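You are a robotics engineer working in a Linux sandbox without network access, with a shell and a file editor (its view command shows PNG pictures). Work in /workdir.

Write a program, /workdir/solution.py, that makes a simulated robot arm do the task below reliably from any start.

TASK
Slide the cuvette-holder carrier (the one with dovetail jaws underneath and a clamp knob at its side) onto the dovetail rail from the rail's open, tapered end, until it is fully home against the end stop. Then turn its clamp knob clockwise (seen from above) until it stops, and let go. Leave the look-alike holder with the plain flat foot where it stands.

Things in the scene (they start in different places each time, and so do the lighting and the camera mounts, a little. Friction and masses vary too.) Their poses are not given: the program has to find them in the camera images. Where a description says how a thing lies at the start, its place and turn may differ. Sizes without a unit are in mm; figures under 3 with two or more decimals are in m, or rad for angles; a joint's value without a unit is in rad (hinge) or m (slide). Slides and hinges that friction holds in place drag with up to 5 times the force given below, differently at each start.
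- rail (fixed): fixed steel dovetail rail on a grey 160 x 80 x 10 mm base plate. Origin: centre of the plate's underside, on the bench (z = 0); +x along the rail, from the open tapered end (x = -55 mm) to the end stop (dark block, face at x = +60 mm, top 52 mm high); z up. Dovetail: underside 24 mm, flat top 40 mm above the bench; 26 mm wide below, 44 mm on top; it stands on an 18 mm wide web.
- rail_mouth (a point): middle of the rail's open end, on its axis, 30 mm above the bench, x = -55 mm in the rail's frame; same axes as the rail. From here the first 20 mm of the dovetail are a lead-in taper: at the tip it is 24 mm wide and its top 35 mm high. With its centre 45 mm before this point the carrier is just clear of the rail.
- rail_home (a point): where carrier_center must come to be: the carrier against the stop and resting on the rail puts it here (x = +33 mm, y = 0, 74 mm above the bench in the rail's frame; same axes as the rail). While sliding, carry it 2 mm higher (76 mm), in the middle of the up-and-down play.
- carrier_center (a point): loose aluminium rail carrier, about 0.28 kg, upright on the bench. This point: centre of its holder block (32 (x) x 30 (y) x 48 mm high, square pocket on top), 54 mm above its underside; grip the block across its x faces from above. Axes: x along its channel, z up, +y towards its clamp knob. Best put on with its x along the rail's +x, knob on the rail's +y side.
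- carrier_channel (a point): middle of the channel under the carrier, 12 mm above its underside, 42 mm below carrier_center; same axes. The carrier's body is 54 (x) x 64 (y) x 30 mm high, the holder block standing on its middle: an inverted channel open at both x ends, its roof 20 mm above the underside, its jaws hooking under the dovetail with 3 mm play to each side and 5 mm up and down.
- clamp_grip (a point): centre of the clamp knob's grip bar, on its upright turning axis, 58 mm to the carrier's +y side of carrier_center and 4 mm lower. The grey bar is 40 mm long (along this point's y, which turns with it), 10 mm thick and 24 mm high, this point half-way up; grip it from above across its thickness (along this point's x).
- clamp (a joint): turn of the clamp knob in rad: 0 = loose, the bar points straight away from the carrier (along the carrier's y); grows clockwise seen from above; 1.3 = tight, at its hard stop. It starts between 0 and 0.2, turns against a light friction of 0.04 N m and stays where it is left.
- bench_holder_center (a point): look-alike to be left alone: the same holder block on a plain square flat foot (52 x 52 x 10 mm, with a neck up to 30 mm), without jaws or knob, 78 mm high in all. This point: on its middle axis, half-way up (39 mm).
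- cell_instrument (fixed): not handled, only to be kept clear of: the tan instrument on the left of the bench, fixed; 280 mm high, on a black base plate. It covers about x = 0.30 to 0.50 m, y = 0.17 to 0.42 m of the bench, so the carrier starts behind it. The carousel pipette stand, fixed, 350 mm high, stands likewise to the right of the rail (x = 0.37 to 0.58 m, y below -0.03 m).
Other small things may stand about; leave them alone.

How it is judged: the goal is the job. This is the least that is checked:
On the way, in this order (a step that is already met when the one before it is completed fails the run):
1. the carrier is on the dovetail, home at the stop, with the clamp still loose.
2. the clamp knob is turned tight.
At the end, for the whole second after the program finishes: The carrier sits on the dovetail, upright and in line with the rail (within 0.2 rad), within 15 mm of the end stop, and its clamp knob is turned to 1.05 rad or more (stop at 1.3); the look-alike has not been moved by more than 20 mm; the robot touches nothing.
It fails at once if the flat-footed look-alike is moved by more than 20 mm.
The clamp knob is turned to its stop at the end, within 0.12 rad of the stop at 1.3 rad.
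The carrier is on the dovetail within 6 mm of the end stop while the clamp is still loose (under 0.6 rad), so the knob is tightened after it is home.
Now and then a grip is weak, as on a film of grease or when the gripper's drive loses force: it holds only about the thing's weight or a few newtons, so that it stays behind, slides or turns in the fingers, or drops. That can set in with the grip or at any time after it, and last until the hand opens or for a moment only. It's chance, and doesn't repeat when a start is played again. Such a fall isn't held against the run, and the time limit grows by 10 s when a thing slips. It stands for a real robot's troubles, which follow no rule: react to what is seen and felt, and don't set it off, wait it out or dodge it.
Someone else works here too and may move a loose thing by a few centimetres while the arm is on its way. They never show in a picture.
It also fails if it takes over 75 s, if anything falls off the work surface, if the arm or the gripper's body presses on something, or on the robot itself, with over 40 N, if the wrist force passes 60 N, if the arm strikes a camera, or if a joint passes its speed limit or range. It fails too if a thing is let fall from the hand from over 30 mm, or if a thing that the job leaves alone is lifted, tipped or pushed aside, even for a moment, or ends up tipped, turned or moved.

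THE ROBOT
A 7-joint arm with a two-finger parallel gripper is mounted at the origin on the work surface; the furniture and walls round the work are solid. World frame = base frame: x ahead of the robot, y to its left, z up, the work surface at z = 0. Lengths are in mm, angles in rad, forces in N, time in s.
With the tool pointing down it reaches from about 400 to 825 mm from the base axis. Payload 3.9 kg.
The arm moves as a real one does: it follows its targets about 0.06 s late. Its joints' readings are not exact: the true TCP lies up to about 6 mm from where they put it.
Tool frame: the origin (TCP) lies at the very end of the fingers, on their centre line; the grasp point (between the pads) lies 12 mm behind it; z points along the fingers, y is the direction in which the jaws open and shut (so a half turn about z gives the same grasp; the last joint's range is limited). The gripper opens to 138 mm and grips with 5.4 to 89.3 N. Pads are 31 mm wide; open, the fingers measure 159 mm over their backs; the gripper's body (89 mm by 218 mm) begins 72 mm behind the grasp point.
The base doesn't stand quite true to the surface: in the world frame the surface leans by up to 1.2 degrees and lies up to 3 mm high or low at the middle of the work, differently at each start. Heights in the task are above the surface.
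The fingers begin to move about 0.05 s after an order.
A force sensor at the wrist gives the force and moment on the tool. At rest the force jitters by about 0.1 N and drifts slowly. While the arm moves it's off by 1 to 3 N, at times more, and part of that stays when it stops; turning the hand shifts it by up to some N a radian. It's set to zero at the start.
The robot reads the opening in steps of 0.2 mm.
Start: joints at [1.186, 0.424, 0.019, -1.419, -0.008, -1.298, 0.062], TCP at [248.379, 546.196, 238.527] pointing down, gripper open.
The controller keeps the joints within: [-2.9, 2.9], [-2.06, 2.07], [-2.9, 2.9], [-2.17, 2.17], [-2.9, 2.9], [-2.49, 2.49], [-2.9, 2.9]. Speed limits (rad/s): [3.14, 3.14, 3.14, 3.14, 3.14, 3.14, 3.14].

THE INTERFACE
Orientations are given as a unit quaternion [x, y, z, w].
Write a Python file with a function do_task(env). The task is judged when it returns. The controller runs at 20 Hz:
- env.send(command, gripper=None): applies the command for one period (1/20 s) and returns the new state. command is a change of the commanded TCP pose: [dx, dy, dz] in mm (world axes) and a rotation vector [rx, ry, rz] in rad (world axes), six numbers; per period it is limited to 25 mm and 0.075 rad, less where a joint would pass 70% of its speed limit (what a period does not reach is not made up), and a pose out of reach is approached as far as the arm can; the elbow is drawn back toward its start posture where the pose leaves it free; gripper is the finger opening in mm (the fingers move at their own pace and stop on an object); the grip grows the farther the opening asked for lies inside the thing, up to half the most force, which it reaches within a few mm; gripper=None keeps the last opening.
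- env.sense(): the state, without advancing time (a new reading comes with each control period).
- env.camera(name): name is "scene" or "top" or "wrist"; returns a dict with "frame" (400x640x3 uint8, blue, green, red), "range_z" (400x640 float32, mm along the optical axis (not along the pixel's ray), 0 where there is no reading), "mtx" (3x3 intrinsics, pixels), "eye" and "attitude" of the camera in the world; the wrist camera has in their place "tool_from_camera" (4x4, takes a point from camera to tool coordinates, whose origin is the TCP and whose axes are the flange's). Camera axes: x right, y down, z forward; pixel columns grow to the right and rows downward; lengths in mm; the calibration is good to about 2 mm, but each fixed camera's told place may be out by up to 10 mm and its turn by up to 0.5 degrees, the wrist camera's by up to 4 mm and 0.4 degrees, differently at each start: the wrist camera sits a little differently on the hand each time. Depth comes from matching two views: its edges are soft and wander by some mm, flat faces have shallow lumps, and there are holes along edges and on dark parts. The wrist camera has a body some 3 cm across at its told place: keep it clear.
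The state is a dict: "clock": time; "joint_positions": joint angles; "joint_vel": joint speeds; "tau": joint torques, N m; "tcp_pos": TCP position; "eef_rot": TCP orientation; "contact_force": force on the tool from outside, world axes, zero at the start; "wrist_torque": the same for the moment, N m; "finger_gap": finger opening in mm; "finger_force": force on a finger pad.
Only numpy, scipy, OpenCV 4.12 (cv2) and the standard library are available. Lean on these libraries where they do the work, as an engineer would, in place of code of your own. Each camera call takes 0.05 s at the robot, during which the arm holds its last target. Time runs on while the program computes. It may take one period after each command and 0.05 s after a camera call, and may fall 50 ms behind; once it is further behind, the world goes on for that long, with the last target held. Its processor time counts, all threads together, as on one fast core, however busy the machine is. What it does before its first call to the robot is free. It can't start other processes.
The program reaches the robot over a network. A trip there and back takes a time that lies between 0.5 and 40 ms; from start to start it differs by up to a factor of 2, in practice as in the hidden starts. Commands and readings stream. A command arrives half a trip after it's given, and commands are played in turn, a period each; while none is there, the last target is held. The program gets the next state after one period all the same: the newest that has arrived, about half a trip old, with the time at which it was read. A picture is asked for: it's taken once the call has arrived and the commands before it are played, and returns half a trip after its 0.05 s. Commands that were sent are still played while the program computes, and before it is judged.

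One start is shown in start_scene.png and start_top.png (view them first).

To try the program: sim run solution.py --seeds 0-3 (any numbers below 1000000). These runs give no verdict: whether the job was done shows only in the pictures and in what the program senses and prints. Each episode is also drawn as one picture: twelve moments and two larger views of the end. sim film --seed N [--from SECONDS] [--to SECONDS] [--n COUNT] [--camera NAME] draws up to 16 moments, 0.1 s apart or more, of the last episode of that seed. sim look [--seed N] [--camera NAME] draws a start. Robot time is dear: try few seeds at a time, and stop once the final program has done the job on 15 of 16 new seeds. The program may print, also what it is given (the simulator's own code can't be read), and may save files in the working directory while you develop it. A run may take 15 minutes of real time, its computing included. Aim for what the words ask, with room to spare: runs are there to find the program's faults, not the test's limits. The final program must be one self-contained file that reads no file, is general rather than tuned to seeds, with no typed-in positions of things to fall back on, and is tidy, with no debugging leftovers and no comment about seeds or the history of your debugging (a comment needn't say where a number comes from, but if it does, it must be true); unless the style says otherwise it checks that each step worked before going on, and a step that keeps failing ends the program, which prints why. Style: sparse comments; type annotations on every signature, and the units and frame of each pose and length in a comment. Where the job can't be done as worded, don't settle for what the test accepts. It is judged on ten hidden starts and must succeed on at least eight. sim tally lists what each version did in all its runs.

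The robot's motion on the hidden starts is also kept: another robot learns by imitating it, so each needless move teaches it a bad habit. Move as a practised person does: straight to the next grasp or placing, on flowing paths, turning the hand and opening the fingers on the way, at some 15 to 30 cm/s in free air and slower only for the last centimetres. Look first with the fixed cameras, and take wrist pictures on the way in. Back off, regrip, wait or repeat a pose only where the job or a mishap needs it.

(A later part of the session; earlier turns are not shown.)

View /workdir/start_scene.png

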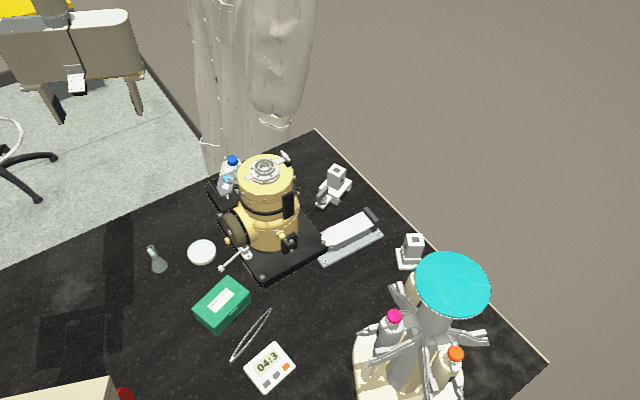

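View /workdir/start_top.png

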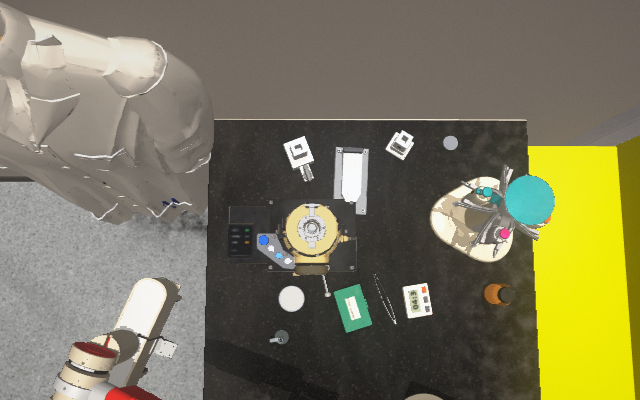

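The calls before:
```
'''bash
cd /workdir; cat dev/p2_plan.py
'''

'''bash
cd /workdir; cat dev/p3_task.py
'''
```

```text
from p1_vision import *


# ---------------------------------------------------------------- clearance

# A hand configuration is (x, y, z, yaw, lean, roll): the TCP in the world (mm) and z-y-x Euler angles from
# pointing down. Yaw is the heading of the camera's side; a positive lean tips the hand towards that side.
DOWN = np.diag([1.0, -1.0, -1.0])
METRIC = np.array([1, 1, 1, 200, 300, 300.0])  # mm of travel that a unit of each coordinate counts as
INSTRUMENT_HEIGHT = 280.0  # mm
FINGER_BALLS = 16  # how many rows of hand_balls cover the fingers


def hand_poses(configs: Array) -> Array:
    flat = configs.reshape(-1, 6)
    poses = np.tile(np.eye(4), (len(flat), 1, 1))
    poses[:, :3, :3] = Rotation.from_euler("ZYX", flat[:, 3:]).as_matrix() @ DOWN
    poses[:, :3, 3] = flat[:, :3]
    return poses.reshape(*configs.shape[:-1], 4, 4)


def hand_configs(poses: Array) -> Array:
    """Inverse of hand_poses, with the yaw in the turn that the last joint can reach."""
    flat = poses.reshape(-1, 4, 4)
    angles = Rotation.from_matrix(flat[:, :3, :3] @ DOWN).as_euler("ZYX")
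    bearing = np.arctan2(flat[:, 1, 3], flat[:, 0, 3])
    angles[:, 0] = bearing + (angles[:, 0] - bearing + np.pi) % (2 * np.pi) - np.pi
    return np.c_[flat[:, :3, 3], angles].reshape(*poses.shape[:-2], 6)


def balls(centres: Array, radius: float) -> Array:
    return np.c_[centres, np.full(len(centres), radius)]


def hand_balls(gap: float) -> Array:
    """Rows of centre (tool frame) and radius, mm, that cover the hand at a finger opening."""
    edges = np.r_[lattice((-18, 18), np.linspace(-96, 96, 9), [-99]), lattice([0], (-97, 97), [-99]),
                  lattice((-18, 18), (-96, 96), (-125, -155, -186))]
    return np.vstack([
        balls(lattice((-10.5, 10.5), (-gap / 2 - 5, gap / 2 + 5), (-5, -20, -40, -65)), 6),  # fingers
        balls(lattice([0], np.linspace(-78, 78, 7), (-120, -145, -170)), 31),  # body
        balls(edges, 13),  # its edges
        balls(np.array([(-43.0, -5, -108)]), 17),  # connector
        balls(np.array([(81.0, -10, -184), (50, -10, -184)]), 22),  # wrist camera
        balls(lattice([0], [0], (-215, -250, -285)), 32)])  # flange


# Rows of centre (carrier frame) and radius, mm.
BAR_BALLS = balls(lattice([0], (58, 73), (43, 50, 57)), 5.5)
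CARRIER_BALLS = np.vstack([balls(lattice((-22, 0, 22), (-27, 0, 27), [5]), 6),
                           balls(lattice((-22, 22), (-27, 27), [25]), 6),
                           balls(lattice((-7, 7), (48, 65), [24]), 6), BAR_BALLS])


def arm_model(poses: Array) -> tuple[Array, Array]:
    """For TCP poses: world centres (mm) of balls of 46 mm radius along the wrist and forearm, and the room
    left before the elbow and the last joint reach their limits, scaled to count like a clearance in mm."""
    wrist = poses[..., :3, 3] - 343 * poses[..., :3, 2]
    forearm = wrist * (1, 1, 0)
    forearm = 0.89 * forearm / np.linalg.norm(forearm, axis=-1, keepdims=True) - (0, 0, 0.45)
    axis = np.cross(forearm, poses[..., :3, 2])
    axis /= np.linalg.norm(axis, axis=-1, keepdims=True)
    last_joint = np.arctan2(np.sum(axis * poses[..., :3, 0], -1), -np.sum(axis * poses[..., :3, 1], -1))
    elbow_room = np.linalg.norm(wrist - (0, 0, 234), axis=-1) - 434
    centres = [wrist + s * axis for s in (0, 30, 62)] + [wrist + 41 * axis - s * forearm for s in (60, 120, 180)]
    return np.stack(centres, -2), np.stack([elbow_room, 100 * (2.78 - abs(last_joint))], -1)


def block_distance(block: Array, points: Array, size: Sequence[float] = (16, 15, BLOCK_TOP)) -> Array:
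    """Signed distance (mm) of world points from a block (half length, half width, height) and what is under it."""
    x, y, z = np.moveaxis(transform(np.linalg.inv(block), points), -1, 0)
    x, y, z = abs(x) - size[0], abs(y) - size[1], z - size[2]
    return (np.sqrt(x.clip(0) ** 2 + y.clip(0) ** 2 + z.clip(0) ** 2)
            + np.maximum(np.maximum(x, y), z).clip(max=0))


class Obstacles:
    """A height map of the bench with its signed distance field, and the rail and holder blocks on it."""
    CELL = 5.0  # mm
    CORNER = np.array([210.0, -190.0, -10.0])  # world x, y and height above the bench of the first cell, mm
    SHAPE = (112, 164, 88)

    def __init__(self, bench: Bench, points: Array, rail: Array, blocks: list[Array]) -> None:
        self.bench, self.dovetail, self.blocks = bench, rail @ pose((12, 0, 0)), blocks
        heights = self.raster(points)
        unseen = np.isinf(heights)
        nearest = ndimage.distance_transform_edt(unseen, return_distances=False, return_indices=True)
        behind_wall = ndimage.maximum_filter(heights, 5)[tuple(nearest)] > 420
        heights = np.maximum(np.where(unseen & behind_wall, 600, heights), 0)
        self.field = self.distances(np.where(unseen, ndimage.grey_closing(heights, size=5), heights))

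    def raster(self, points: Array) -> Array:
        cells = np.rint((points[:, :2] - self.CORNER[:2]) / self.CELL).astype(int)
        inside = np.all((cells >= 0) & (cells < self.SHAPE[:2]), 1)
        heights, raised = np.full(self.SHAPE[:2], -np.inf), self.bench.height(points[inside])
        np.maximum.at(heights, tuple(cells[inside].T), np.where(raised > 8, raised, 0))
        return heights

    def distances(self, heights: Array) -> Array:
        """Signed distance (mm) from a height map, on the grid."""
        # The cameras show less of the instrument than its stated height, so tall things count as that high.
        heights = np.where(heights > 150, np.maximum(heights, INSTRUMENT_HEIGHT), heights)
        levels = self.CORNER[2] + self.CELL * np.arange(self.SHAPE[2])
        above = (levels[:, None, None] - heights).astype(np.float32)
        solid = (above <= 0).astype(np.uint8)
        outer = np.array([cv2.distanceTransform(1 - layer, cv2.DIST_L2, 5) for layer in solid]).clip(0, 40)
        inner = np.array([cv2.distanceTransform(layer, cv2.DIST_L2, 5) for layer in solid]).clip(0, 40)
        level = outer ** 2
        squared = level.copy()
        for drop in range(1, 15):
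            np.minimum(squared[drop:], level[:-drop] + (drop - 0.5) ** 2, out=squared[drop:])
        outer = np.minimum(self.CELL * np.sqrt(squared), above)
        return np.where(solid, np.maximum(self.CELL * (1 - inner), above), outer).transpose(1, 2, 0).copy()

    def mapped(self, points: Array) -> Array:
        """Signed distance (mm) of world points (n x 3) from the height map."""
        index = (np.c_[points[:, :2], self.bench.height(points)] - self.CORNER).T / self.CELL
        return ndimage.map_coordinates(self.field, index, order=1, mode="nearest")

    def distance(self, points: Array, standing: Sequence[Array] = (), berth: float = -4.0) -> Array:
        """Signed distance (mm) of world points from all obstacles and from the blocks of standing carriers.

        Blocks are known more exactly than the map, so they count as 4 mm thinner, unless the look-alike and the
        rail are given a wider berth (mm).
        """
        flat = points.reshape(-1, 3)
        result = self.mapped(flat)
        low = flat[:, 2] < 160
        near = flat[low]
        result[low] = np.min([result[low], block_distance(self.dovetail, near, (60, 22, 40)) - berth + 2,
                              *(block_distance(block, near) - berth for block in self.blocks),
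                              *(block_distance(block, near) + 4 for block in standing)], axis=0)
        return result.reshape(points.shape[:-1])

    def gaps(self, poses: Array, shape: Array, standing: Sequence[Array] = (), berth: float = -4.0) -> Array:
        """Clearance (mm) of each ball of `shape`, at each of the poses."""
        centres = shape[:, :3] @ np.swapaxes(poses[..., :3, :3], -1, -2) + poses[..., None, :3, 3]
        return self.distance(centres, standing, berth) - shape[:, 3]

    def clearances(self, poses: Array, shape: Array, standing: Sequence[Array] = (), berth: float = -4.0) -> Array:
        """For each TCP pose: the clearances (mm) of the balls of `shape` (tool frame) and those of the arm."""
        arm, room = arm_model(poses)
        return np.concatenate([self.gaps(poses, shape, standing, berth), self.distance(arm) - 46, room], -1)


def scenery(view: View, bench: Bench, tcp: Array, carrier: Array, blocks: Sequence[Array]) -> Array:
    """World points (mm) of the top view without the robot, the carrier and the given holder blocks."""
    view = replace(view, depth=cv2.medianBlur(view.depth, 3), gray=cv2.medianBlur(view.gray, 3))
    points = view.points(1)
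    points = points[bench.height(points) < 520]
    # Flat things hide in the depth's noise, but are much brighter than the bench.
    flat = (abs(bench.height(points)) < 10) & view.bright(view.probe(points)[1] / 1.5)
    points[flat, 2] += 10 - bench.height(points[flat])
    halo = 11  # by which the depth smears a part, mm
    x, y, z = abs(transform(np.linalg.inv(carrier @ pose((0, 0, 40))), points)).T
    own = (x < 27 + halo) & (y < 32 + halo) & (z < 50)
    x, y, z = abs(transform(np.linalg.inv(carrier @ pose((0, 55, 40))), points)).T
    own |= (x < 13 + halo) & (y < 24 + halo) & (z < 32)
    for block in blocks:
        own |= (block_distance(block, points) < halo) & (bench.height(points) > 35)
    x, y, z = transform(np.linalg.inv(tcp), points).T
    own |= (abs(x) < 45) & (abs(y) < 100) & (z < 15) & (z > -200)
    heading = tcp[:2, 3] / np.linalg.norm(tcp[:2, 3])
    own |= (abs(points[:, :2] @ (-heading[1], heading[0])) < 160) & (bench.height(points) > 120)
    return points[~own]


# ---------------------------------------------------------------- planning

def grip(turn: float, lean: float, height: float) -> Array:
    """TCP pose in a part's frame with the grasp point on the part's z axis at `height` (mm)."""
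    return hand_poses(np.array([0, 0, height, turn, lean, 0])) @ pose((0, 0, 12))


@dataclass(frozen=True)
class Grasp:
    hand: Array  # TCP pose in the part's frame
    width: float  # of the part between the pads, mm
    opening: float  # on the way in and out, mm
    cost: float  # as mm of extra travel


def leaning(turn: float, height: float, width: float, opening: float, cost: float, most: int) -> list[Grasp]:
    """A grasp from above, turned by `turn` degrees, and the same leaning by up to `most` degrees about the jaws."""
    return [Grasp(grip(np.radians(turn), lean, height), width, opening, cost + 250 * lean ** 2 + 40 * abs(lean))
            for lean in np.radians(sorted(range(-most, most + 1, 4), key=abs))]


# The block is taken across its x faces by choice; across its y faces one finger passes between block and knob.
CARRIER_GRASPS = [grasp for turn, width, opening, cost in ((90, 32, 52, 0), (-90, 32, 52, 30), (0, 30, 42, 80),
                                                           (180, 30, 42, 80))
                  for grasp in leaning(turn, 64, width, opening, cost, 40)]
# The bar is taken across its thickness by choice, else over its corners or its ends, which turns the hand's body.
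KNOB_GRASPS = [grasp for turn, width, opening, cost in ((90, 10, 26, 0), (35, 37, 49, 150), (20, 40, 50, 150),
                                                        (0, 40, 50, 150))
               for flip in (0, 180) for grasp in leaning(turn + flip, 58, width, opening, cost, 32)]
# A carrier whose block cannot be reached is lifted out by the bar.
BAR_GRASPS = [replace(grasp, hand=pose((0, KNOB_Y, 0)) @ grasp.hand) for grasp in KNOB_GRASPS if grasp.width == 10]
# What each way round a tight spot is worth, as mm of extra travel.
REGRASP_COST = 450.0  # another approach to the carrier
REST_COST = 750.0  # setting the carrier down for a better grasp
BLIND_COST = 2000.0  # reaching the rail with the camera facing away from it
BLOCKED_COST = 3000.0  # a way in which the knob's bar would meet something
BURIED_COST = 8000.0  # lifting the carrier by its knob

NUDGE = 110.0  # longest move, mm, that a hovering hand makes without a new plan and picture


def penalty(clearance: Array) -> Array:
    """What a clearance (mm) costs, as mm of extra travel."""
    return (18 - clearance).clip(0) ** 2 + 30 * (7 - clearance).clip(0) ** 2


def on_rail(rail: Array, x: float, facing: float, z: float = SLIDING_Z) -> Array:
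    """Pose of the carrier at x (mm) along the rail; facing is 0, or pi with the knob on the -y side."""
    return rail @ pose((x, 0, z), facing)


@dataclass(frozen=True)
class Leg:
    """What to do with the carrier in one grasp: set it down at `rest` (a pose), or slide it to `end` (mm)."""
    grasp: Grasp
    facing: float
    end: float = HOME_X
    rest: Array | None = None
    by_knob: bool = False


class Planner:
    """Chooses grasps and paths that keep the hand clear of the instrument, the stand and the wall."""

    def __init__(self, obstacles: Obstacles) -> None:
        self.obstacles = obstacles
        self.margin = 22.0  # that paths aim for, mm

    def grasp_costs(self, places: Array, grasps: Sequence[Grasp], standing: Sequence[Array] = (),
                    given: bool = False) -> Array:
        """Penalty of each grasp (last axis) on a part at each of the places (n x 4 x 4).

        At a place that is `given`, the lack of room that even the best grasp has is not counted.
        """
        room = np.empty((len(places), len(grasps), 3))  # for the fingers, the hand's body and the arm
        for opening in {grasp.opening for grasp in grasps}:
            chosen, shape = [i for i, grasp in enumerate(grasps) if grasp.opening == opening], hand_balls(opening)
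            gaps = self.obstacles.clearances(places[:, None] @ [grasps[i].hand for i in chosen], shape, standing)
            room[:, chosen] = np.minimum.reduceat(gaps, [0, FINGER_BALLS, len(shape)], axis=-1)
        if given:
            best = penalty(room).sum(-1).argmin(1)
            room += (4 - room[np.arange(len(places)), best, None]).clip(0)
        return penalty(room).sum(-1)

    @staticmethod
    def yaws(place: Array, grasps: Sequence[Grasp]) -> Array:
        return hand_configs(place[..., None, :, :] @ np.array([grasp.hand for grasp in grasps]))[..., 3]

    @staticmethod
    def reorienting(place: Array, grasps: Sequence[Grasp], hand: Array) -> Array:
        """Cost of turning from the configuration `hand` into each grasp; on a long way there, most of it is free."""
        change = abs(hand_configs(place @ np.array([grasp.hand for grasp in grasps])) - hand) * METRIC
        turning = np.linalg.norm(change[:, 3:], axis=1)
        extra = (turning - np.linalg.norm(change[:, :3], axis=1)).clip(0)
        return 0.25 * turning + 0.5 * extra

    def knob_costs(self, carrier: Array, clamp: float) -> Array:
        """Cost of each of KNOB_GRASPS for turning the knob from `clamp` (rad) to its stop."""
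        knobs = np.array([carrier @ pose((0, KNOB_Y, 0), -angle) for angle in np.linspace(clamp, CLAMP_STOP + 0.1, 7)])
        return self.grasp_costs(knobs, KNOB_GRASPS, [carrier]).max(0) + [grasp.cost for grasp in KNOB_GRASPS]

    def knob_grasp(self, carrier: Array, clamp: float, hand: Array) -> Grasp:
        turning = self.reorienting(carrier @ pose((0, KNOB_Y, 0), -clamp), KNOB_GRASPS, hand)
        return KNOB_GRASPS[np.argmin(self.knob_costs(carrier, clamp) + turning)]

    def slide_costs(self, rail: Array, start: float, facing: float) -> tuple[Array, Array]:
        """For each of CARRIER_GRASPS: the cost of finishing the job from `start` (mm), and how far to slide in it."""
        xs = np.linspace(min(start, HOME_X), HOME_X, 14)
        places = np.array([on_rail(rail, x, facing) for x in xs])
        costs = self.grasp_costs(places, CARRIER_GRASPS, given=True)
        own = np.array([grasp.cost for grasp in CARRIER_GRASPS])
        home = on_rail(rail, HOME_X, facing, SEATED_Z)
        yaws = self.yaws(home, CARRIER_GRASPS)
        knob_yaws = self.yaws(home @ pose((0, KNOB_Y, 0)), KNOB_GRASPS)
        knob = (self.knob_costs(home, 0.1) + 120 * abs(knob_yaws - yaws[:, None])).min(1)
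        second = np.maximum.accumulate(costs[::-1])[::-1] + own + knob
        rest_of_way = REGRASP_COST + (second[:, None] + 120 * abs(yaws - yaws[:, None])).min(-1)
        rest_of_way[xs < max(SAFE_X, start + 10)] = np.inf
        rest_of_way[-1] = knob
        total = np.maximum.accumulate(costs) + rest_of_way
        return total.min(0) + own + BLOCKED_COST * self.bar_blocked(places), xs[total.argmin(0)]

    def bar_blocked(self, places: Array) -> bool:
        """Whether the knob's bar meets something at one of the carrier poses. Low down, the map is a little fat."""
        centres = np.vstack([transform(place, BAR_BALLS[:, :3]) for place in places])
        gaps = [self.obstacles.mapped(centres) + 4, *(block_distance(b, centres) - 2 for b in self.obstacles.blocks)]
        return np.min(gaps) < BAR_BALLS[0, 3]

    def rests(self, carrier: Array, entry: Array) -> tuple[Array, Array]:
        """Free poses on the bench on the way between two carrier poses, and the detour (mm) to each."""
        ground = self.obstacles.bench.frame()
        middle = (carrier[:2, 3] + entry[:2, 3]) / 2
        spots = transform(ground, lattice(*(m + np.arange(-260, 261, 20) for m in middle), [0]))
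        footprints = spots[:, None] + lattice((-36, 0, 36), (-36, 0, 36), [18])
        bare = self.obstacles.distance(footprints, berth=15).min(-1) > 13
        # Well within the arm's reach, and not towards the bench's side edge.
        handy = (spots[:, 0] > 390) & (abs(spots[:, 1]) < max(abs(carrier[1, 3]) + 40, 300))
        spots = spots[bare & handy]
        detour = sum(np.linalg.norm(spots[:, :2] - end[:2, 3], axis=1) for end in (carrier, entry))
        detour -= np.linalg.norm(carrier[:2, 3] - entry[:2, 3])
        keep = np.argsort(detour)[:60]
        turns = nudges([0], [0], yaw_of(carrier) + np.radians(np.arange(0, 360, 30)))
        places = np.tile(ground @ turns, (len(keep), 1, 1, 1))
        places[..., :3, 3] = spots[keep, None]
        places, detour = places.reshape(-1, 4, 4), np.repeat(detour[keep], len(turns))
        room = self.obstacles.gaps(pose((0, 0, 18)) @ places, CARRIER_BALLS, berth=10).min(-1)
        free = np.flatnonzero(room > 12)[:240]
        return places[free], detour[free]

    def nearest_rest(self, carrier: Array, grasp: Grasp) -> Array:
        """The handiest pose on the bench for a carrier that is held in `grasp`."""
        places, detour = self.rests(carrier, carrier)
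        if len(places) == 0:
            raise Failure("no free place on the bench to set the carrier down")
        turning = abs(self.yaws(places, [grasp]) - self.yaws(carrier, [grasp]))
        return places[np.argmin(detour + (self.grasp_costs(places, [grasp]) + 200 * turning)[:, 0])]

    def leg_on_rail(self, rail: Array, x: float, facing: float, hand: Array) -> Leg:
        costs, ends = self.slide_costs(rail, x, facing)
        best = np.argmin(costs + self.reorienting(on_rail(rail, x, facing), CARRIER_GRASPS, hand))
        return Leg(CARRIER_GRASPS[best], facing, ends[best])

    def leg_from_bench(self, rail: Array, carrier: Array, hand: Array, rested: int) -> Leg:
        """The cheapest way onto the rail. The knob goes on the -y side only if the +y side is blocked."""
        facing = 0.0
        onward, ends = self.slide_costs(rail, ENTRY_X, facing)
        if onward.min() > BLOCKED_COST:
            other, other_ends = self.slide_costs(rail, ENTRY_X, np.pi)
            if other.min() < onward.min():
                facing, onward, ends = np.pi, other, other_ends
        entry = on_rail(rail, ENTRY_X, facing)
        entry_yaws = self.yaws(entry, CARRIER_GRASPS)
        onward += BLIND_COST * (np.cos(entry_yaws - yaw_of(rail)) < -0.5)
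        block, bar = (self.grasp_costs(carrier[None], grasps).min() for grasps in (CARRIER_GRASPS, BAR_GRASPS))
        by_knob = bool(block > bar + BURIED_COST)
        grasps = BAR_GRASPS if by_knob else CARRIER_GRASPS
        way = np.linalg.norm((hand_configs(carrier @ [grasp.hand for grasp in grasps]) - hand) * METRIC, axis=1)
        pick = self.grasp_costs(carrier[None], grasps, given=True)[0] + self.reorienting(carrier, grasps, hand)
        pick += REGRASP_COST * (way > NUDGE + 20)
        start_yaws = self.yaws(carrier, grasps)
        direct = np.array([np.inf]) if by_knob else pick + 80 * abs(entry_yaws - start_yaws) + onward
        pick += [grasp.cost for grasp in grasps]
        places, detour = self.rests(carrier, entry)
        rest_cost = REST_COST * 4 ** rested
        if len(places) and direct.min() > pick.min() + onward.min() + rest_cost + 100:
            put_yaws, take_yaws = self.yaws(places, grasps), self.yaws(places, CARRIER_GRASPS)
            put = pick + self.grasp_costs(places, grasps) + 80 * abs(put_yaws - start_yaws) + detour[:, None]
            take = self.grasp_costs(places, CARRIER_GRASPS) + 80 * abs(entry_yaws - take_yaws) + onward
            total = put + (take[:, None] + 120 * abs(take_yaws[:, None] - put_yaws[..., None])).min(-1)
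            if total.min() + rest_cost < direct.min():
                place, grasp = np.unravel_index(total.argmin(), total.shape)
                return Leg(grasps[grasp], facing, rest=places[place], by_knob=by_knob)
        if by_knob:
            raise Failure("no free place on the bench to set the carrier down")
        return Leg(CARRIER_GRASPS[direct.argmin()], facing, ends[direct.argmin()])

    def path(self, start: Array, goal: Array, shape: Array, standing: Sequence[Array] = (),
             rises: bool = False, sinks: bool = False, carrying: bool = False) -> Array:
        """Hand configurations along a short, smooth, clear curve between two of them.

        It leaves straight up if it `rises` and arrives straight down if it `sinks`. When carrying, it stays
        low and keeps its lean.
        """
        count = 7
        knots = np.r_[[0] * 3, np.linspace(0, 1, count - 2), [1] * 3]
        basis = BSpline.design_matrix(np.linspace(0, 1, 30), knots, 3).toarray()
        line = start + np.convolve(knots[1:-1], np.ones(3) / 3, "valid")[:, None] * (goal - start)
        free = np.zeros((count, 6), bool)
        free[1:-1, :4 if carrying else 5] = True
        lowest = np.full((count, 6), -np.inf)
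        for row, end, vertical in ((1, start, rises), (-2, goal, sinks)):
            if vertical:
                line[row], free[row] = end + (0, 0, 12, 0, 0, 0), (False, False, True, False, False, False)
                lowest[row, 2] = 0
        steps, bends = np.diff(basis, axis=0), np.diff(basis, 2, axis=0)

        def crowding(configs: Array) -> Array:
            """Extra cost of a mm of travel at each configuration."""
            short = self.margin - self.obstacles.clearances(hand_poses(configs), shape, standing, berth=10)
            cost = (0.004 * short.clip(0) ** 2 + 0.15 * (short - 11).clip(0) ** 2).sum(-1)
            return cost + carrying * (configs[..., 2] - 40) / 200

        def control(offsets: Array) -> Array:
            points = line * METRIC
            points[free] += offsets
            return points

        def cost(offsets: Array) -> tuple[float, Array]:
            points = control(offsets)
            probes = (basis @ points + np.eye(6, k=-1)[:, None]) / METRIC
            crowd = crowding(probes)
            step, bend = steps @ points, bends @ points
            length = np.sqrt(np.sum(step ** 2, 1) + 1)
            rate = 1 + (crowd[0, 1:] + crowd[0, :-1]) / 2
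            gradient = np.c_[(crowd[1:] - crowd[0]).T, np.zeros(len(basis))]
            slope = basis.T @ (gradient * np.convolve(length, [0.5, 0.5])[:, None])
            slope += steps.T @ (step * (rate / length)[:, None]) + bends.T @ bend
            return rate @ length + 0.5 * np.sum(bend ** 2), slope[free]

        # Start from the best of some simple arches at each of several heights.
        arch = np.array([0, 0.6, 1, 1, 1, 0.6, 0])[:, None]
        timing = 0.3 * METRIC[3] * (goal[3] - start[3])
        results = []
        for lift in (20, 140):
            guesses = np.array([(arch * (x, y, lift, turn, 0, 0))[free].clip(lowest[free])
                                for x, y, turn in product((-60, 0, 60, 120), (-70, 0, 70), (-timing, 0, timing))])
            curves = basis[::2] @ np.array([control(guess) for guess in guesses])
            rough = np.sum((1 + crowding(curves[:, 1:] / METRIC)) * np.linalg.norm(np.diff(curves, axis=1), axis=2), 1)
            results.append(minimize(cost, guesses[rough.argmin()], jac=True, method="L-BFGS-B",
                                    bounds=[(low, None) for low in lowest[free]], options={"maxfun": 60, "ftol": 3e-4}))
        best = min(results, key=lambda result: result.fun)
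        return BSpline(knots, control(best.x) / METRIC, 3)(np.linspace(0, 1, 80))
```

```text
from p2_plan import *


# ---------------------------------------------------------------- motion

PERIOD = 0.05  # s
FREE_SPEED = 270.0  # mm/s
NEAR_SPEED = 100.0  # mm/s
ACCELERATION = 500.0  # mm/s^2
BRAKING = 380.0  # mm/s^2
FIRM = 32.0  # least finger force of a sound grip, N
SENSOR = np.array([0.0, 0.0, -205.0])  # force sensor in the tool frame, mm


class Bump(Failure):
    """The hand met something unexpectedly."""


def straight(start: Array, goal: Array) -> Array:
    """Configurations about 1 mm apart on a line."""
    return np.linspace(start, goal, int(np.linalg.norm((goal - start) * METRIC)) + 2)


def rounded(start: Array, corner: Array, goal: Array) -> Array:
    """Configurations on a curve that sets out for the corner and arrives from it."""
    return BSpline([0, 0, 0, 1, 1, 1], np.array([start, corner, goal]), 2)(np.linspace(0, 1, 40))


def raised(config: Array, height: float) -> Array:
    return config + (0, 0, height, 0, 0, 0)


def timed(*pieces: tuple[Array, float]) -> Array:
    """Hand configurations, one per period, along pieces of path given as configurations and top speed (mm/s)."""
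    configs = np.vstack([piece for piece, _ in pieces])
    caps = np.concatenate([np.full(len(piece), speed) for piece, speed in pieces])
    travel = np.r_[0, np.cumsum(np.linalg.norm(np.diff(configs * METRIC, axis=0), axis=1) + 1e-6)]
    grid, step = np.linspace(0, travel[-1], int(travel[-1] / 2) + 3, retstep=True)
    configs = make_interp_spline(travel, configs, k=1)(grid)
    bend = np.linalg.norm(np.diff(configs[:, :3], 2, axis=0), axis=1) / step ** 2
    speed = np.interp(grid, travel, caps)
    speed[1:-1] = np.minimum(speed[1:-1], np.sqrt(BRAKING / (ndimage.uniform_filter1d(bend, 3) + 1e-6)))
    speed[[0, -1]] = 0
    up, down = 2 * ACCELERATION * grid, 2 * BRAKING * grid
    speed = np.sqrt(np.minimum(np.minimum.accumulate(speed ** 2 - up) + up,
                               np.minimum.accumulate((speed ** 2 + down)[::-1])[::-1] - down).clip(0))
    times = np.r_[0, np.cumsum(2 * step / (speed[1:] + speed[:-1] + 1e-6))]
    clock = np.arange(0, times[-1] + 2 * PERIOD, PERIOD).clip(0, times[-1])
    return ndimage.uniform_filter1d(make_interp_spline(times, configs, k=1)(clock), 5, axis=0, mode="nearest")


def braking(configs: Array) -> Array:
    """The start of a timed path, slowed to a stop."""
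    reached = np.cumsum(np.linspace(0.9, 0, 8)).clip(1, len(configs)) - 1
    return np.array([np.interp(reached, np.arange(len(configs)), column) for column in configs.T]).T


def difference(to: Array, start: Array) -> Array:
    """Shift (mm) and rotation vector from one pose to another, in the axes of the frame they are given in."""
    return np.r_[to[:3, 3] - start[:3, 3], Rotation.from_matrix(to[:3, :3] @ start[:3, :3].T).as_rotvec()]


def mismatch(one: Array, other: Array) -> float:
    """Distance (mm) between two poses of a part, a turn counting by its effect 60 mm out."""
    return float(np.linalg.norm(difference(one, other) * (1, 1, 1, 60, 60, 60)))


class Robot:
    """Follows hand configurations, trimming out the play in the joints with the arm's own readings."""

    def __init__(self, env: Any) -> None:
        self.env = env
        self.state = env.sense()
        self.target = self.previous = self.tcp
        self.error, self.trim, self.lead = np.zeros(6), np.zeros(6), np.zeros(6)
        self.mount = np.eye(4)  # pose of the wrist camera in the tool frame

    @property
    def tcp(self) -> Array:
        return rigid(Rotation.from_quat(self.state["eef_rot"]), self.state["tcp_pos"])

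    @property
    def config(self) -> Array:
        return hand_configs(self.target)

    @property
    def force(self) -> Array:
        return self.state["contact_force"]

    @property
    def gap(self) -> float:
        return self.state["finger_gap"]

    @property
    def firm(self) -> bool:
        return self.state["finger_force"] > FIRM

    def step(self, target: Array, gap: float | None = None, acceleration: Sequence[float] = (0, 0, 0)) -> None:
        """Command a TCP pose for one period, leading by the arm's give under the path's acceleration (mm/s^2)."""
        across = np.cross((0, 0, 1), target[:3, 3]) / np.linalg.norm(target[:2, 3])
        lead = np.r_[0.003 * np.asarray(acceleration) + 0.004 * across * (across @ acceleration), 0, 0, 0]
        self.state = self.env.send(difference(target, self.target) + self.trim + lead - self.lead, gap)
        # The reading lags by a period and a half. Trimming while the arm swings would feed the swing.
        error = (difference(self.target, self.tcp) + difference(self.previous, self.tcp)) / 2
        swing = np.linalg.norm((error - self.error)[:3]) / PERIOD
        self.trim = 0.2 / (1 + (swing / 14) ** 2) * error.clip(-4 / METRIC, 4 / METRIC)
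        self.previous, self.target, self.error, self.lead = self.target, target, error, lead

    def settle(self, tolerance: float, periods: int) -> None:
        """Wait, for at most so many periods, until the hand is nearly still and within tolerance (mm) of its target."""
        for _ in range(periods):
            before = self.state["tcp_pos"]
            self.step(self.target)
            if np.linalg.norm(self.state["tcp_pos"] - before) < 0.7 and np.linalg.norm(self.error[:3]) < tolerance:
                return

    def halt(self) -> None:
        """Take the target back to where the hand is, which eases any contact."""
        self.trim = np.zeros(6)
        self.step(self.tcp)
        self.previous, self.trim = self.target, np.zeros(6)

    def follow(self, configs: Array, gap: float | None = None, until: Callable[[], bool] | None = None,
               give: Callable[[Array], Array] | None = None, trimmed: bool = True, limit: float = 14.0) -> Array:
        """Follow configurations, one per period, until `until` holds; returns those that are left.

        `give` maps the force met (N) to a shift of the rest of the path (mm); both are in world axes.
        A force of over `limit` (N) is a Bump, from which the hand draws back.
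        """
        rest, configs = self.force, configs.copy()
        accelerations = np.zeros((len(configs), 3))
        accelerations[1:-1] = np.diff(configs[:, :3], 2, axis=0) / PERIOD ** 2
        for index, config in enumerate(configs):
            if not trimmed:
                self.trim = np.zeros(6)
            self.step(hand_poses(config), gap, accelerations[index])
            push = self.force - rest
            if until is not None and until():
                return configs[index:]
            if np.linalg.norm(push) > limit:
                self.halt()
                away = np.r_[8 * push / np.linalg.norm(push), 0, 0, 0]
                for relief in timed((straight(self.config, self.config + away), 60.0)):
                    self.step(hand_poses(relief))
                raise Bump(f"unexpected contact of {np.linalg.norm(push):.0f} N")
            if give is not None:
                configs[:, :3] += give(push)
        return configs[:0]

    def look(self) -> View:
        shot = self.env.camera("wrist")
        self.state, self.previous = self.env.sense(), self.target
        return View.of(shot, self.tcp @ self.mount)

    def close(self, gap: float) -> None:
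        """Close the fingers towards `gap` (mm) until they stand still."""
        start = self.gap
        for _ in range(16):
            before = self.gap
            self.step(self.target, gap)
            if abs(self.gap - before) < 0.4 and self.gap < start - 1:
                return

    def open(self, gap: float) -> None:
        for _ in range(12):
            self.step(self.target, gap)
            if self.gap > gap - 5:
                return


def yield_to(force: Array, slack: float | Array) -> Array:
    """Shift (mm) in one period that relieves the part of a force (N) beyond the slack."""
    return (0.1 * (force - force.clip(-slack, slack))).clip(-0.6, 0.6)


# ---------------------------------------------------------------- the job

SEEN = 0.3  # least score of a part in open view
GLIMPSED = 0.15  # least score of a part that is largely hidden
PLAY = 0.115  # by which the carrier can twist on the dovetail, rad
HOVER = 22.0  # of the TCP above the block, mm
SLIPPED = 7.0  # mismatch of the carrier in the hand that calls for a new grip, mm
# How a part can move between the pads, as poses in the tool frame.
SLIPS = np.array([rigid(Rotation.from_rotvec((0, turn, 0)), (x, 0, z - 12)) @ pose((0, 0, 12))
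                  for x, z, turn in lattice(np.arange(-16, 17, 4), np.arange(-6, 25, 3), np.linspace(-0.56, 0.56, 15))])


class Job:
    """The job as a series of steps, each of which starts by looking where the carrier is. Poses are in the world."""

    def __init__(self, env: Any) -> None:
        self.robot = Robot(env)
        wrist_shot = env.camera("wrist")
        self.robot.mount = true_mount(wrist_shot, self.robot.gap)
        wrist = View.of(wrist_shot, self.robot.tcp @ self.robot.mount)
        top, self.bench = registered(fixed_view(env.camera("top")), wrist)
        ground, points = self.bench.frame(), top.points(2)
        bare = (abs(self.bench.height(points)) < 5) & ~top.bright(top.probe(points)[1])
        low, high = np.percentile(points[bare, :2], (1, 99), axis=0)
        points = points[np.all((points[:, :2] > low) & (points[:, :2] < high - (20, 0)), axis=1)]  # over the bench
        self.rail, rail_score = search(top, RAIL, ground, points, spacing=6)
        points = points[np.any(abs(transform(np.linalg.inv(self.rail), points))[:, :2] > (90, 68), axis=1)]
        self.carrier, carrier_score = search_carrier(top, ground, points)
        if rail_score < SEEN or carrier_score < GLIMPSED:
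            raise Failure("the rail or the carrier is not in the top picture")
        around = within(points, (self.carrier + self.rail) / 2, 330) & ~within(points, self.carrier, 40)
        look_alike, score = search(top, HOLDER, ground, points[around])
        blocks = [look_alike] if score > SEEN else []
        points = scenery(top, self.bench, self.robot.tcp, self.carrier, blocks)
        self.obstacles = Obstacles(self.bench, points, self.rail, blocks)
        self.planner = Planner(self.obstacles)
        self.clamp = 0.1  # rad
        self.leg: Leg | None = None  # under way while the carrier is in the hand
        self.held = CARRIER_GRASPS[0]  # the leg's grasp as last seen
        self.rests = self.failures = 0
        self.lost = self.done = False

    def run(self) -> None:
        while not self.done:
            try:
                if self.leg is not None:
                    self.recover()
                elif self.lost:
                    self.look_around()
                elif self.is_home():
                    self.tighten()
                elif self.pick():
                    self.deliver()
            except Failure as failure:
                print(f"{self.robot.state['clock']:.1f} s: {failure}")
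                self.failures += 1
                self.planner.margin += 6 * isinstance(failure, Bump)
            if not self.done and (self.failures > 6 or self.robot.state["clock"] > 70):
                raise Failure("too many attempts")

    # Where the carrier is

    def place_on_rail(self, least: float = -66.0) -> tuple[float, float] | None:
        """The carrier's x (mm, rail frame) and facing if it is on the dovetail, at least as far as `least`."""
        place = relative(self.rail, self.carrier)
        x, y, z = place[:3, 3]
        if least < x < HOME_X + 15 and abs(y) < 9 and 12 < z < SEATED_Z + 8 and abs(place[1, 0]) < 0.3:
            return x, 0.0 if place[0, 0] > 0 else np.pi
        return None

    def is_home(self) -> bool:
        place = self.place_on_rail()
        return place is not None and place[0] > HOME_X - (4 if self.clamp < 0.6 else 8)

    def spot_rail(self, view: View) -> None:
        """Update the rail's pose if a wrist view shows enough of it; the look-alike was misplaced by as much."""
        rail, score = best_of(view, RAIL, self.rail @ nudges(*[np.arange(-8, 9, 2)] * 2, [0]))
        if score > SEEN:
            shift = pose(rail[:3, 3] - self.rail[:3, 3])
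            self.rail, self.obstacles.blocks = rail, [shift @ block for block in self.obstacles.blocks]

    def find_on_rail(self, view: View, facings: Sequence[float], least: float) -> bool:
        turns = np.add.outer(facings, np.linspace(-0.12, 0.12, 5)).ravel()
        poses = self.rail @ pose((0, 0, SEATED_Z)) @ nudges(np.arange(-65, HOME_X + 3, 2.5), (-2, 0, 2), turns)
        found, score = best_of(view, BODY, poses, 0.01)
        if score > least:
            self.carrier = found
        return score > least

    def find_carrier(self, view: View, radius: float = 110.0) -> None:
        """Update the pose of the standing carrier from a wrist view, within a radius (mm) of where it was."""
        self.lost = False
        place = self.place_on_rail()
        if place is not None and self.find_on_rail(view, [place[1]], GLIMPSED):
            return
        points = view.points(4)
        ground = Bench.fit(points[::3], self.bench).frame()
        wanted = within(points, self.carrier, radius)
        for block in self.obstacles.blocks:
            wanted &= ~within(points, block, 28)
        found, score = search_carrier(view, ground, points[wanted])
        if score > (GLIMPSED if mismatch(found, self.carrier) < 45 else SEEN):
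            self.carrier = found
        elif not self.find_on_rail(view, (0, np.pi), 1.5 * SEEN):
            self.lost = True
            raise Failure("the carrier is not upright where it was expected")

    def find_knob(self, view: View) -> Array:
        """The knob's pose, from a wrist view that may show little else; updates the carrier's pose and the clamp."""
        poses = self.carrier @ nudges(np.arange(-9, 10, 1.5), KNOB_Y + np.arange(-4, 5, 2), -np.arange(-0.1, 1.6, 0.07))
        knob, score = best_of(view, KNOB, poses)
        if score < 2 * SEEN:
            self.find_carrier(view)
            raise Failure("the knob is not where it was expected")
        pinned = self.carrier.copy()
        pinned[:3, 3] = knob[:3, 3]
        poses = pinned @ nudges([0], [0], np.linspace(-0.16, 0.16, 17)) @ pose((0, -KNOB_Y, 0))
        body, score = best_of(view, BODY, poses)
        if score > 2 * SEEN:
            pinned[:3, 3] = transform(body, np.array([0, KNOB_Y, 0]))
        twist = np.arcsin(np.sin(2 * yaw_of(relative(self.rail, body)))) / 2
        turn = yaw_of(relative(pinned, body)) - twist + np.clip(twist, -PLAY, PLAY)
        self.carrier = pinned @ pose(yaw=turn) @ pose((0, -KNOB_Y, 0))
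        self.clamp = -yaw_of(relative(self.carrier, knob))
        return self.carrier @ pose((0, KNOB_Y, 0), -self.clamp)

    def find_held(self, view: View) -> bool:
        """Measure the grasp, for the carrier may have slid or turned between the pads. Returns whether it is sound."""
        if self.dropped():
            self.lose()
        carrier, score = best_of(view, BODY, self.robot.tcp @ SLIPS @ np.linalg.inv(self.leg.grasp.hand), 0.02)
        if score > GLIMPSED:
            self.held = replace(self.held, hand=relative(carrier, self.robot.tcp))
        self.carrier = self.robot.tcp @ np.linalg.inv(self.held.hand)
        return score > GLIMPSED and self.robot.firm and mismatch(self.held.hand, self.leg.grasp.hand) < SLIPPED

    def dropped(self) -> bool:
        return self.robot.gap < self.held.width - 4

    def lose(self) -> NoReturn:
        """Note that the carrier has left the hand, and expect it underneath."""
        self.carrier = self.robot.tcp @ np.linalg.inv(self.held.hand)
        if self.place_on_rail() is None:
            ground = self.bench.frame()
            self.carrier = ground @ pose(relative(ground, self.carrier)[:3, 3] * (1, 1, 0), yaw_of(self.carrier))
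        self.release()
        raise Failure("the carrier is no longer in the hand")

    def look_around(self) -> None:
        """Search for a lost carrier from higher up."""
        above = np.r_[self.carrier[:2, 3], self.carrier[2, 3] + 190 + 20 * self.failures, self.robot.config[3], 0, 0]
        self.go_to(above, 100)
        self.find_carrier(self.robot.look(), 260)

    # Moves of the empty hand

    def hover_over(self, hand: Array) -> Array:
        """Configuration straight above a TCP pose, with the fingers clear of the carrier's block."""
        config = hand_configs(hand)
        return raised(config, self.carrier[2, 3] + BLOCK_TOP + HOVER + 16 * abs(np.sin(config[4])) - config[2])

    def go_to(self, goal: Array, gap: float) -> None:
        """Move to a configuration, first drawing the fingers off the carrier if they are beside it."""
        start = self.robot.config
        clear = raised(start, max(self.hover_over(self.robot.target)[2] - 12 - start[2], 0))
        path = self.planner.path(clear, goal, hand_balls(gap), [self.carrier], rises=clear[2] > start[2], sinks=True)
        configs = timed((straight(start, clear), 150.0), (path, FREE_SPEED))
        if clear[2] > start[2]:
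            configs = self.robot.follow(configs, until=lambda: self.robot.config[2] > clear[2])[1:]
        self.robot.follow(configs, gap)
        self.robot.settle(7, 16)

    def take(self, hand: Array, grasp: Grasp, squeeze: float) -> None:
        """From the hover, go down to a TCP pose and close the fingers towards `squeeze` (mm)."""
        start, goal = self.robot.config, hand_configs(hand)
        above = raised(goal, start[2] - goal[2])
        if np.linalg.norm((above - start) * METRIC) > 15:
            self.robot.follow(timed((straight(start, above), FREE_SPEED)), grasp.opening)
            self.robot.settle(4, 16)
            start = above
        lined_up = raised(above, -16)
        self.robot.follow(timed((rounded(start, above, lined_up), NEAR_SPEED), (straight(lined_up, goal), NEAR_SPEED)),
                          grasp.opening, limit=11)
        self.robot.settle(2.5, 12)
        self.robot.close(squeeze)
        gap = self.robot.gap
        if not squeeze + 3 < gap < grasp.width + 4:
            self.robot.open(grasp.opening)
            raise Failure(f"the fingers closed to {gap:.1f} mm instead of {grasp.width} mm")

    def back_off(self) -> None:
        start, hover = self.robot.config, self.hover_over(self.robot.target)
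        if hover[2] > start[2]:
            self.robot.follow(timed((straight(start, hover), 150.0)))
        self.robot.settle(8, 4)

    # Bringing the carrier home

    def choose_leg(self) -> Leg:
        place, hand = self.place_on_rail(), self.robot.config
        if place is not None:
            return self.planner.leg_on_rail(self.rail, *place, hand)
        return self.planner.leg_from_bench(self.rail, self.carrier, hand, self.rests)

    def pick(self) -> bool:
        """Take the carrier, unless a closer look calls for another plan."""
        leg, expected = self.choose_leg(), self.carrier
        self.go_to(self.hover_over(self.carrier @ leg.grasp.hand), leg.grasp.opening)
        self.find_carrier(self.robot.look())
        if self.is_home():
            return False
        if mismatch(self.carrier, expected) > 12:
            leg = self.choose_leg()
            if np.linalg.norm((self.hover_over(self.carrier @ leg.grasp.hand) - self.robot.config) * METRIC) > NUDGE:
                return False
        self.take(self.carrier @ leg.grasp.hand, leg.grasp, leg.grasp.width - 8)
        self.leg, self.held = leg, leg.grasp
        return True

    def deliver(self) -> None:
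        """Bring the held carrier as far towards home as its grasp can."""
        if self.leg.rest is not None:
            self.carry(pose((0, 0, 12)) @ self.leg.rest)
            self.set_down(self.leg.rest)
            self.rests += 1
            return
        if self.place_on_rail() is None:
            self.carry(on_rail(self.rail, ENTRY_X, self.leg.facing))
            self.robot.settle(3, 24)
        view = self.robot.look()
        if not self.find_held(view):
            raise Failure("the carrier has slipped in the hand")
        if self.place_on_rail() is None:
            self.spot_rail(view)
        else:  # the carrier rests on the rail and so shows its height
            self.rail = self.rail @ pose((0, 0, relative(self.rail, self.carrier)[2, 3] - SEATED_Z))
        self.slide()
        self.release()

    def recover(self) -> None:
        """After a mishap with the carrier in the hand: go on if the grasp is sound, else let go at a safe place."""
        sound, place = self.find_held(self.robot.look()), self.place_on_rail(ENTRY_X + 6)
        if place is not None and place[0] > SAFE_X - 15:
            self.release()
        elif place is not None:
            entry = hand_configs(on_rail(self.rail, ENTRY_X, place[1]) @ self.held.hand)
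            self.robot.follow(timed((straight(self.robot.config, entry), 60.0)), limit=30)
        elif sound and self.failures < 3:
            self.deliver()
        else:
            rest = self.planner.nearest_rest(self.carrier, self.held)
            path = self.carrying_path(self.robot.config, pose((0, 0, 12)) @ rest, sinks=True)
            self.robot.follow(timed((path, FREE_SPEED)), until=self.dropped)
            self.set_down(rest)

    def release(self) -> None:
        self.robot.open(self.held.opening)
        self.leg = None

    def carrying_path(self, start: Array, goal: Array, rises: bool = False, sinks: bool = False) -> Array:
        """Hand configurations from `start` until the held carrier is at the pose `goal`."""
        load = np.c_[transform(np.linalg.inv(self.held.hand), CARRIER_BALLS[:, :3]), CARRIER_BALLS[:, 3]]
        return self.planner.path(start, hand_configs(goal @ self.held.hand), np.r_[hand_balls(self.held.width), load],
                                 rises=rises, sinks=sinks, carrying=True)

    def carry(self, goal: Array) -> None:
        """Bring the held carrier to a pose, watching the grip. Off the bench, a picture checks that it came along."""
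        robot, origin = self.robot, self.carrier
        standing = self.bench.height(origin[:3, 3]) < 8
        start = robot.config
        lifted = raised(start, 14 * standing)
        path = self.carrying_path(lifted, goal, rises=standing, sinks=self.leg.rest is not None)
        configs = timed((straight(start, lifted), 60.0), (path, FREE_SPEED))
        if standing:
            configs = robot.follow(configs, until=lambda: not robot.firm or robot.config[2] > lifted[2] + 2)[1:]
            if not (robot.firm and (self.leg.by_knob or self.find_held(robot.look()))):
                self.set_down(origin)
                raise Failure("the grip gave way at the lift")
        configs = robot.follow(configs, until=lambda: not robot.firm)
        if len(configs):
            robot.follow(braking(configs))
            raise Failure("the grip gave way in the air")

    def set_down(self, place: Array) -> None:
        """Lower the held carrier to a pose on the bench until the bench is felt, and let go."""
        if self.dropped():
            self.lose()
        robot, rest = self.robot, self.robot.force[2]
        start, goal = robot.config, hand_configs(place @ self.held.hand)
        self.carrier = place
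        if start[2] > goal[2] + 3:
            near = raised(goal, 3)
            robot.follow(timed((straight(start, near), 60.0), (straight(near, raised(goal, -9)), 25.0)),
                         until=lambda: robot.force[2] - rest > 5)
        robot.halt()
        self.release()

    def slide(self) -> None:
        """Slide the held carrier along the rail to the leg's end; at home, until the stop is felt."""
        robot, leg, axes, rest = self.robot, self.leg, self.rail[:3, :3], self.robot.force

        def along(x: float, z: float = SLIDING_Z) -> Array:
            return hand_configs(on_rail(self.rail, x, leg.facing, z) @ self.held.hand)

        def place() -> float:
            return relative(self.rail, robot.tcp @ np.linalg.inv(self.held.hand))[0, 3]

        def stopped() -> bool:
            push = (rest - robot.force) @ axes[:, 0]
            return push > np.interp(place() - HOME_X, (-12, -3), (16, 5)) or self.dropped()

        home = leg.end > HOME_X - 1
        first, slow = along(min(place() + 2, leg.end - 6)), along(leg.end - 5)
        lined_up = along(min(place() + 10, leg.end - 5.5))
        last = along(leg.end + 12 * home, SEATED_Z + 1)
        left = robot.follow(timed((rounded(robot.config, first, lined_up), 50.0), (straight(lined_up, slow), 80.0),
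                                  (straight(slow, last), 20.0 if home else 50.0)),
                            until=stopped, give=lambda push: axes[:, 1:] @ yield_to(push @ axes[:, 1:], 4.0), limit=30)
        robot.halt()
        self.carrier = on_rail(self.rail, place(), leg.facing, SEATED_Z)
        if place() < leg.end - 8 or self.dropped():
            raise Failure("the carrier did not slide along the rail")
        if home and len(left) == 0:
            raise Failure("the end stop was not felt")
        if home:
            # The stop is a better measure of where the rail ends than the pictures.
            self.rail = self.rail @ pose((place() - HOME_X, 0, 0))

    # Tightening the clamp

    def tighten(self) -> None:
        robot = self.robot
        grasp = self.planner.knob_grasp(self.carrier, self.clamp, robot.config)
        self.go_to(self.hover_over(self.carrier @ pose((0, KNOB_Y, 0), -self.clamp) @ grasp.hand), grasp.opening)
        knob = self.find_knob(robot.look())
        if not self.is_home():
            raise Failure("the carrier is not at the stop")
        self.take(knob @ grasp.hand, grasp, 0)
        try:
            felt = self.turn(knob, grasp)
        finally:
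            robot.open(robot.gap + 12)
        self.back_off()
        self.find_knob(robot.look())
        if self.clamp < CLAMP_STOP - (0.15 if felt else 0.05):
            raise Failure(f"the knob stands at {self.clamp:.2f} rad")
        if not self.is_home():
            raise Failure("the carrier has come off the stop")
        place = relative(self.rail, self.carrier)
        print(f"Done: carrier {abs(HOME_X - place[0, 3]):.1f} mm from home, {abs(place[1, 0]):.2f} rad off line, "
              f"knob on the {'+' if place[0, 0] > 0 else '-'}y side at {self.clamp:.2f} rad")
        self.done = True

    def turn(self, knob: Array, grasp: Grasp) -> bool:
        """Turn the held knob clockwise; returns whether its stop was felt.

        The carrier twists with the knob as far as its play allows, so it is kept pressed against the end stop.
        """
        robot, axes = self.robot, self.rail[:3, :3]
        force, torque = robot.force, robot.state["wrist_torque"]
        side = np.sign(relative(self.rail, knob)[1, 3])

        def arc(start: float, end: float) -> Array:
            return hand_configs(np.array([pose(5 * side * min(angle / 0.4, 1) * axes[:, 0]) @ knob @ pose(yaw=-angle)
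                                          @ grasp.hand for angle in np.linspace(start, end, 40)]))

        def stopped() -> bool:
            lever = (transform(robot.tcp, SENSOR) - knob[:3, 3]) / 1000
            return (robot.state["wrist_torque"] - torque + np.cross(lever, robot.force - force))[2] > 0.45

        def give(push: Array) -> Array:
            return axes @ yield_to(push @ axes + (5 * robot.firm, 0, 0), np.array([1.0, 3.0, 3.0]))

        # A bar taken over its corners may have swung square to the pads as they closed.
        swung = np.arccos(abs(grasp.hand[0, 1])) if robot.gap < grasp.width / 2 else 0.0
        left = max(CLAMP_STOP - self.clamp - swung, 0.02)
        remaining = robot.follow(timed((arc(0, left), 220.0), (arc(left, left + 0.35), 70.0)),
                                 until=stopped, give=give, trimmed=False, limit=30)
        robot.halt()
        return len(remaining) > 0


def do_task(env: Any) -> None:
    try:
        Job(env).run()
    except Failure as failure:
        print(f"Giving up: {failure}")
```

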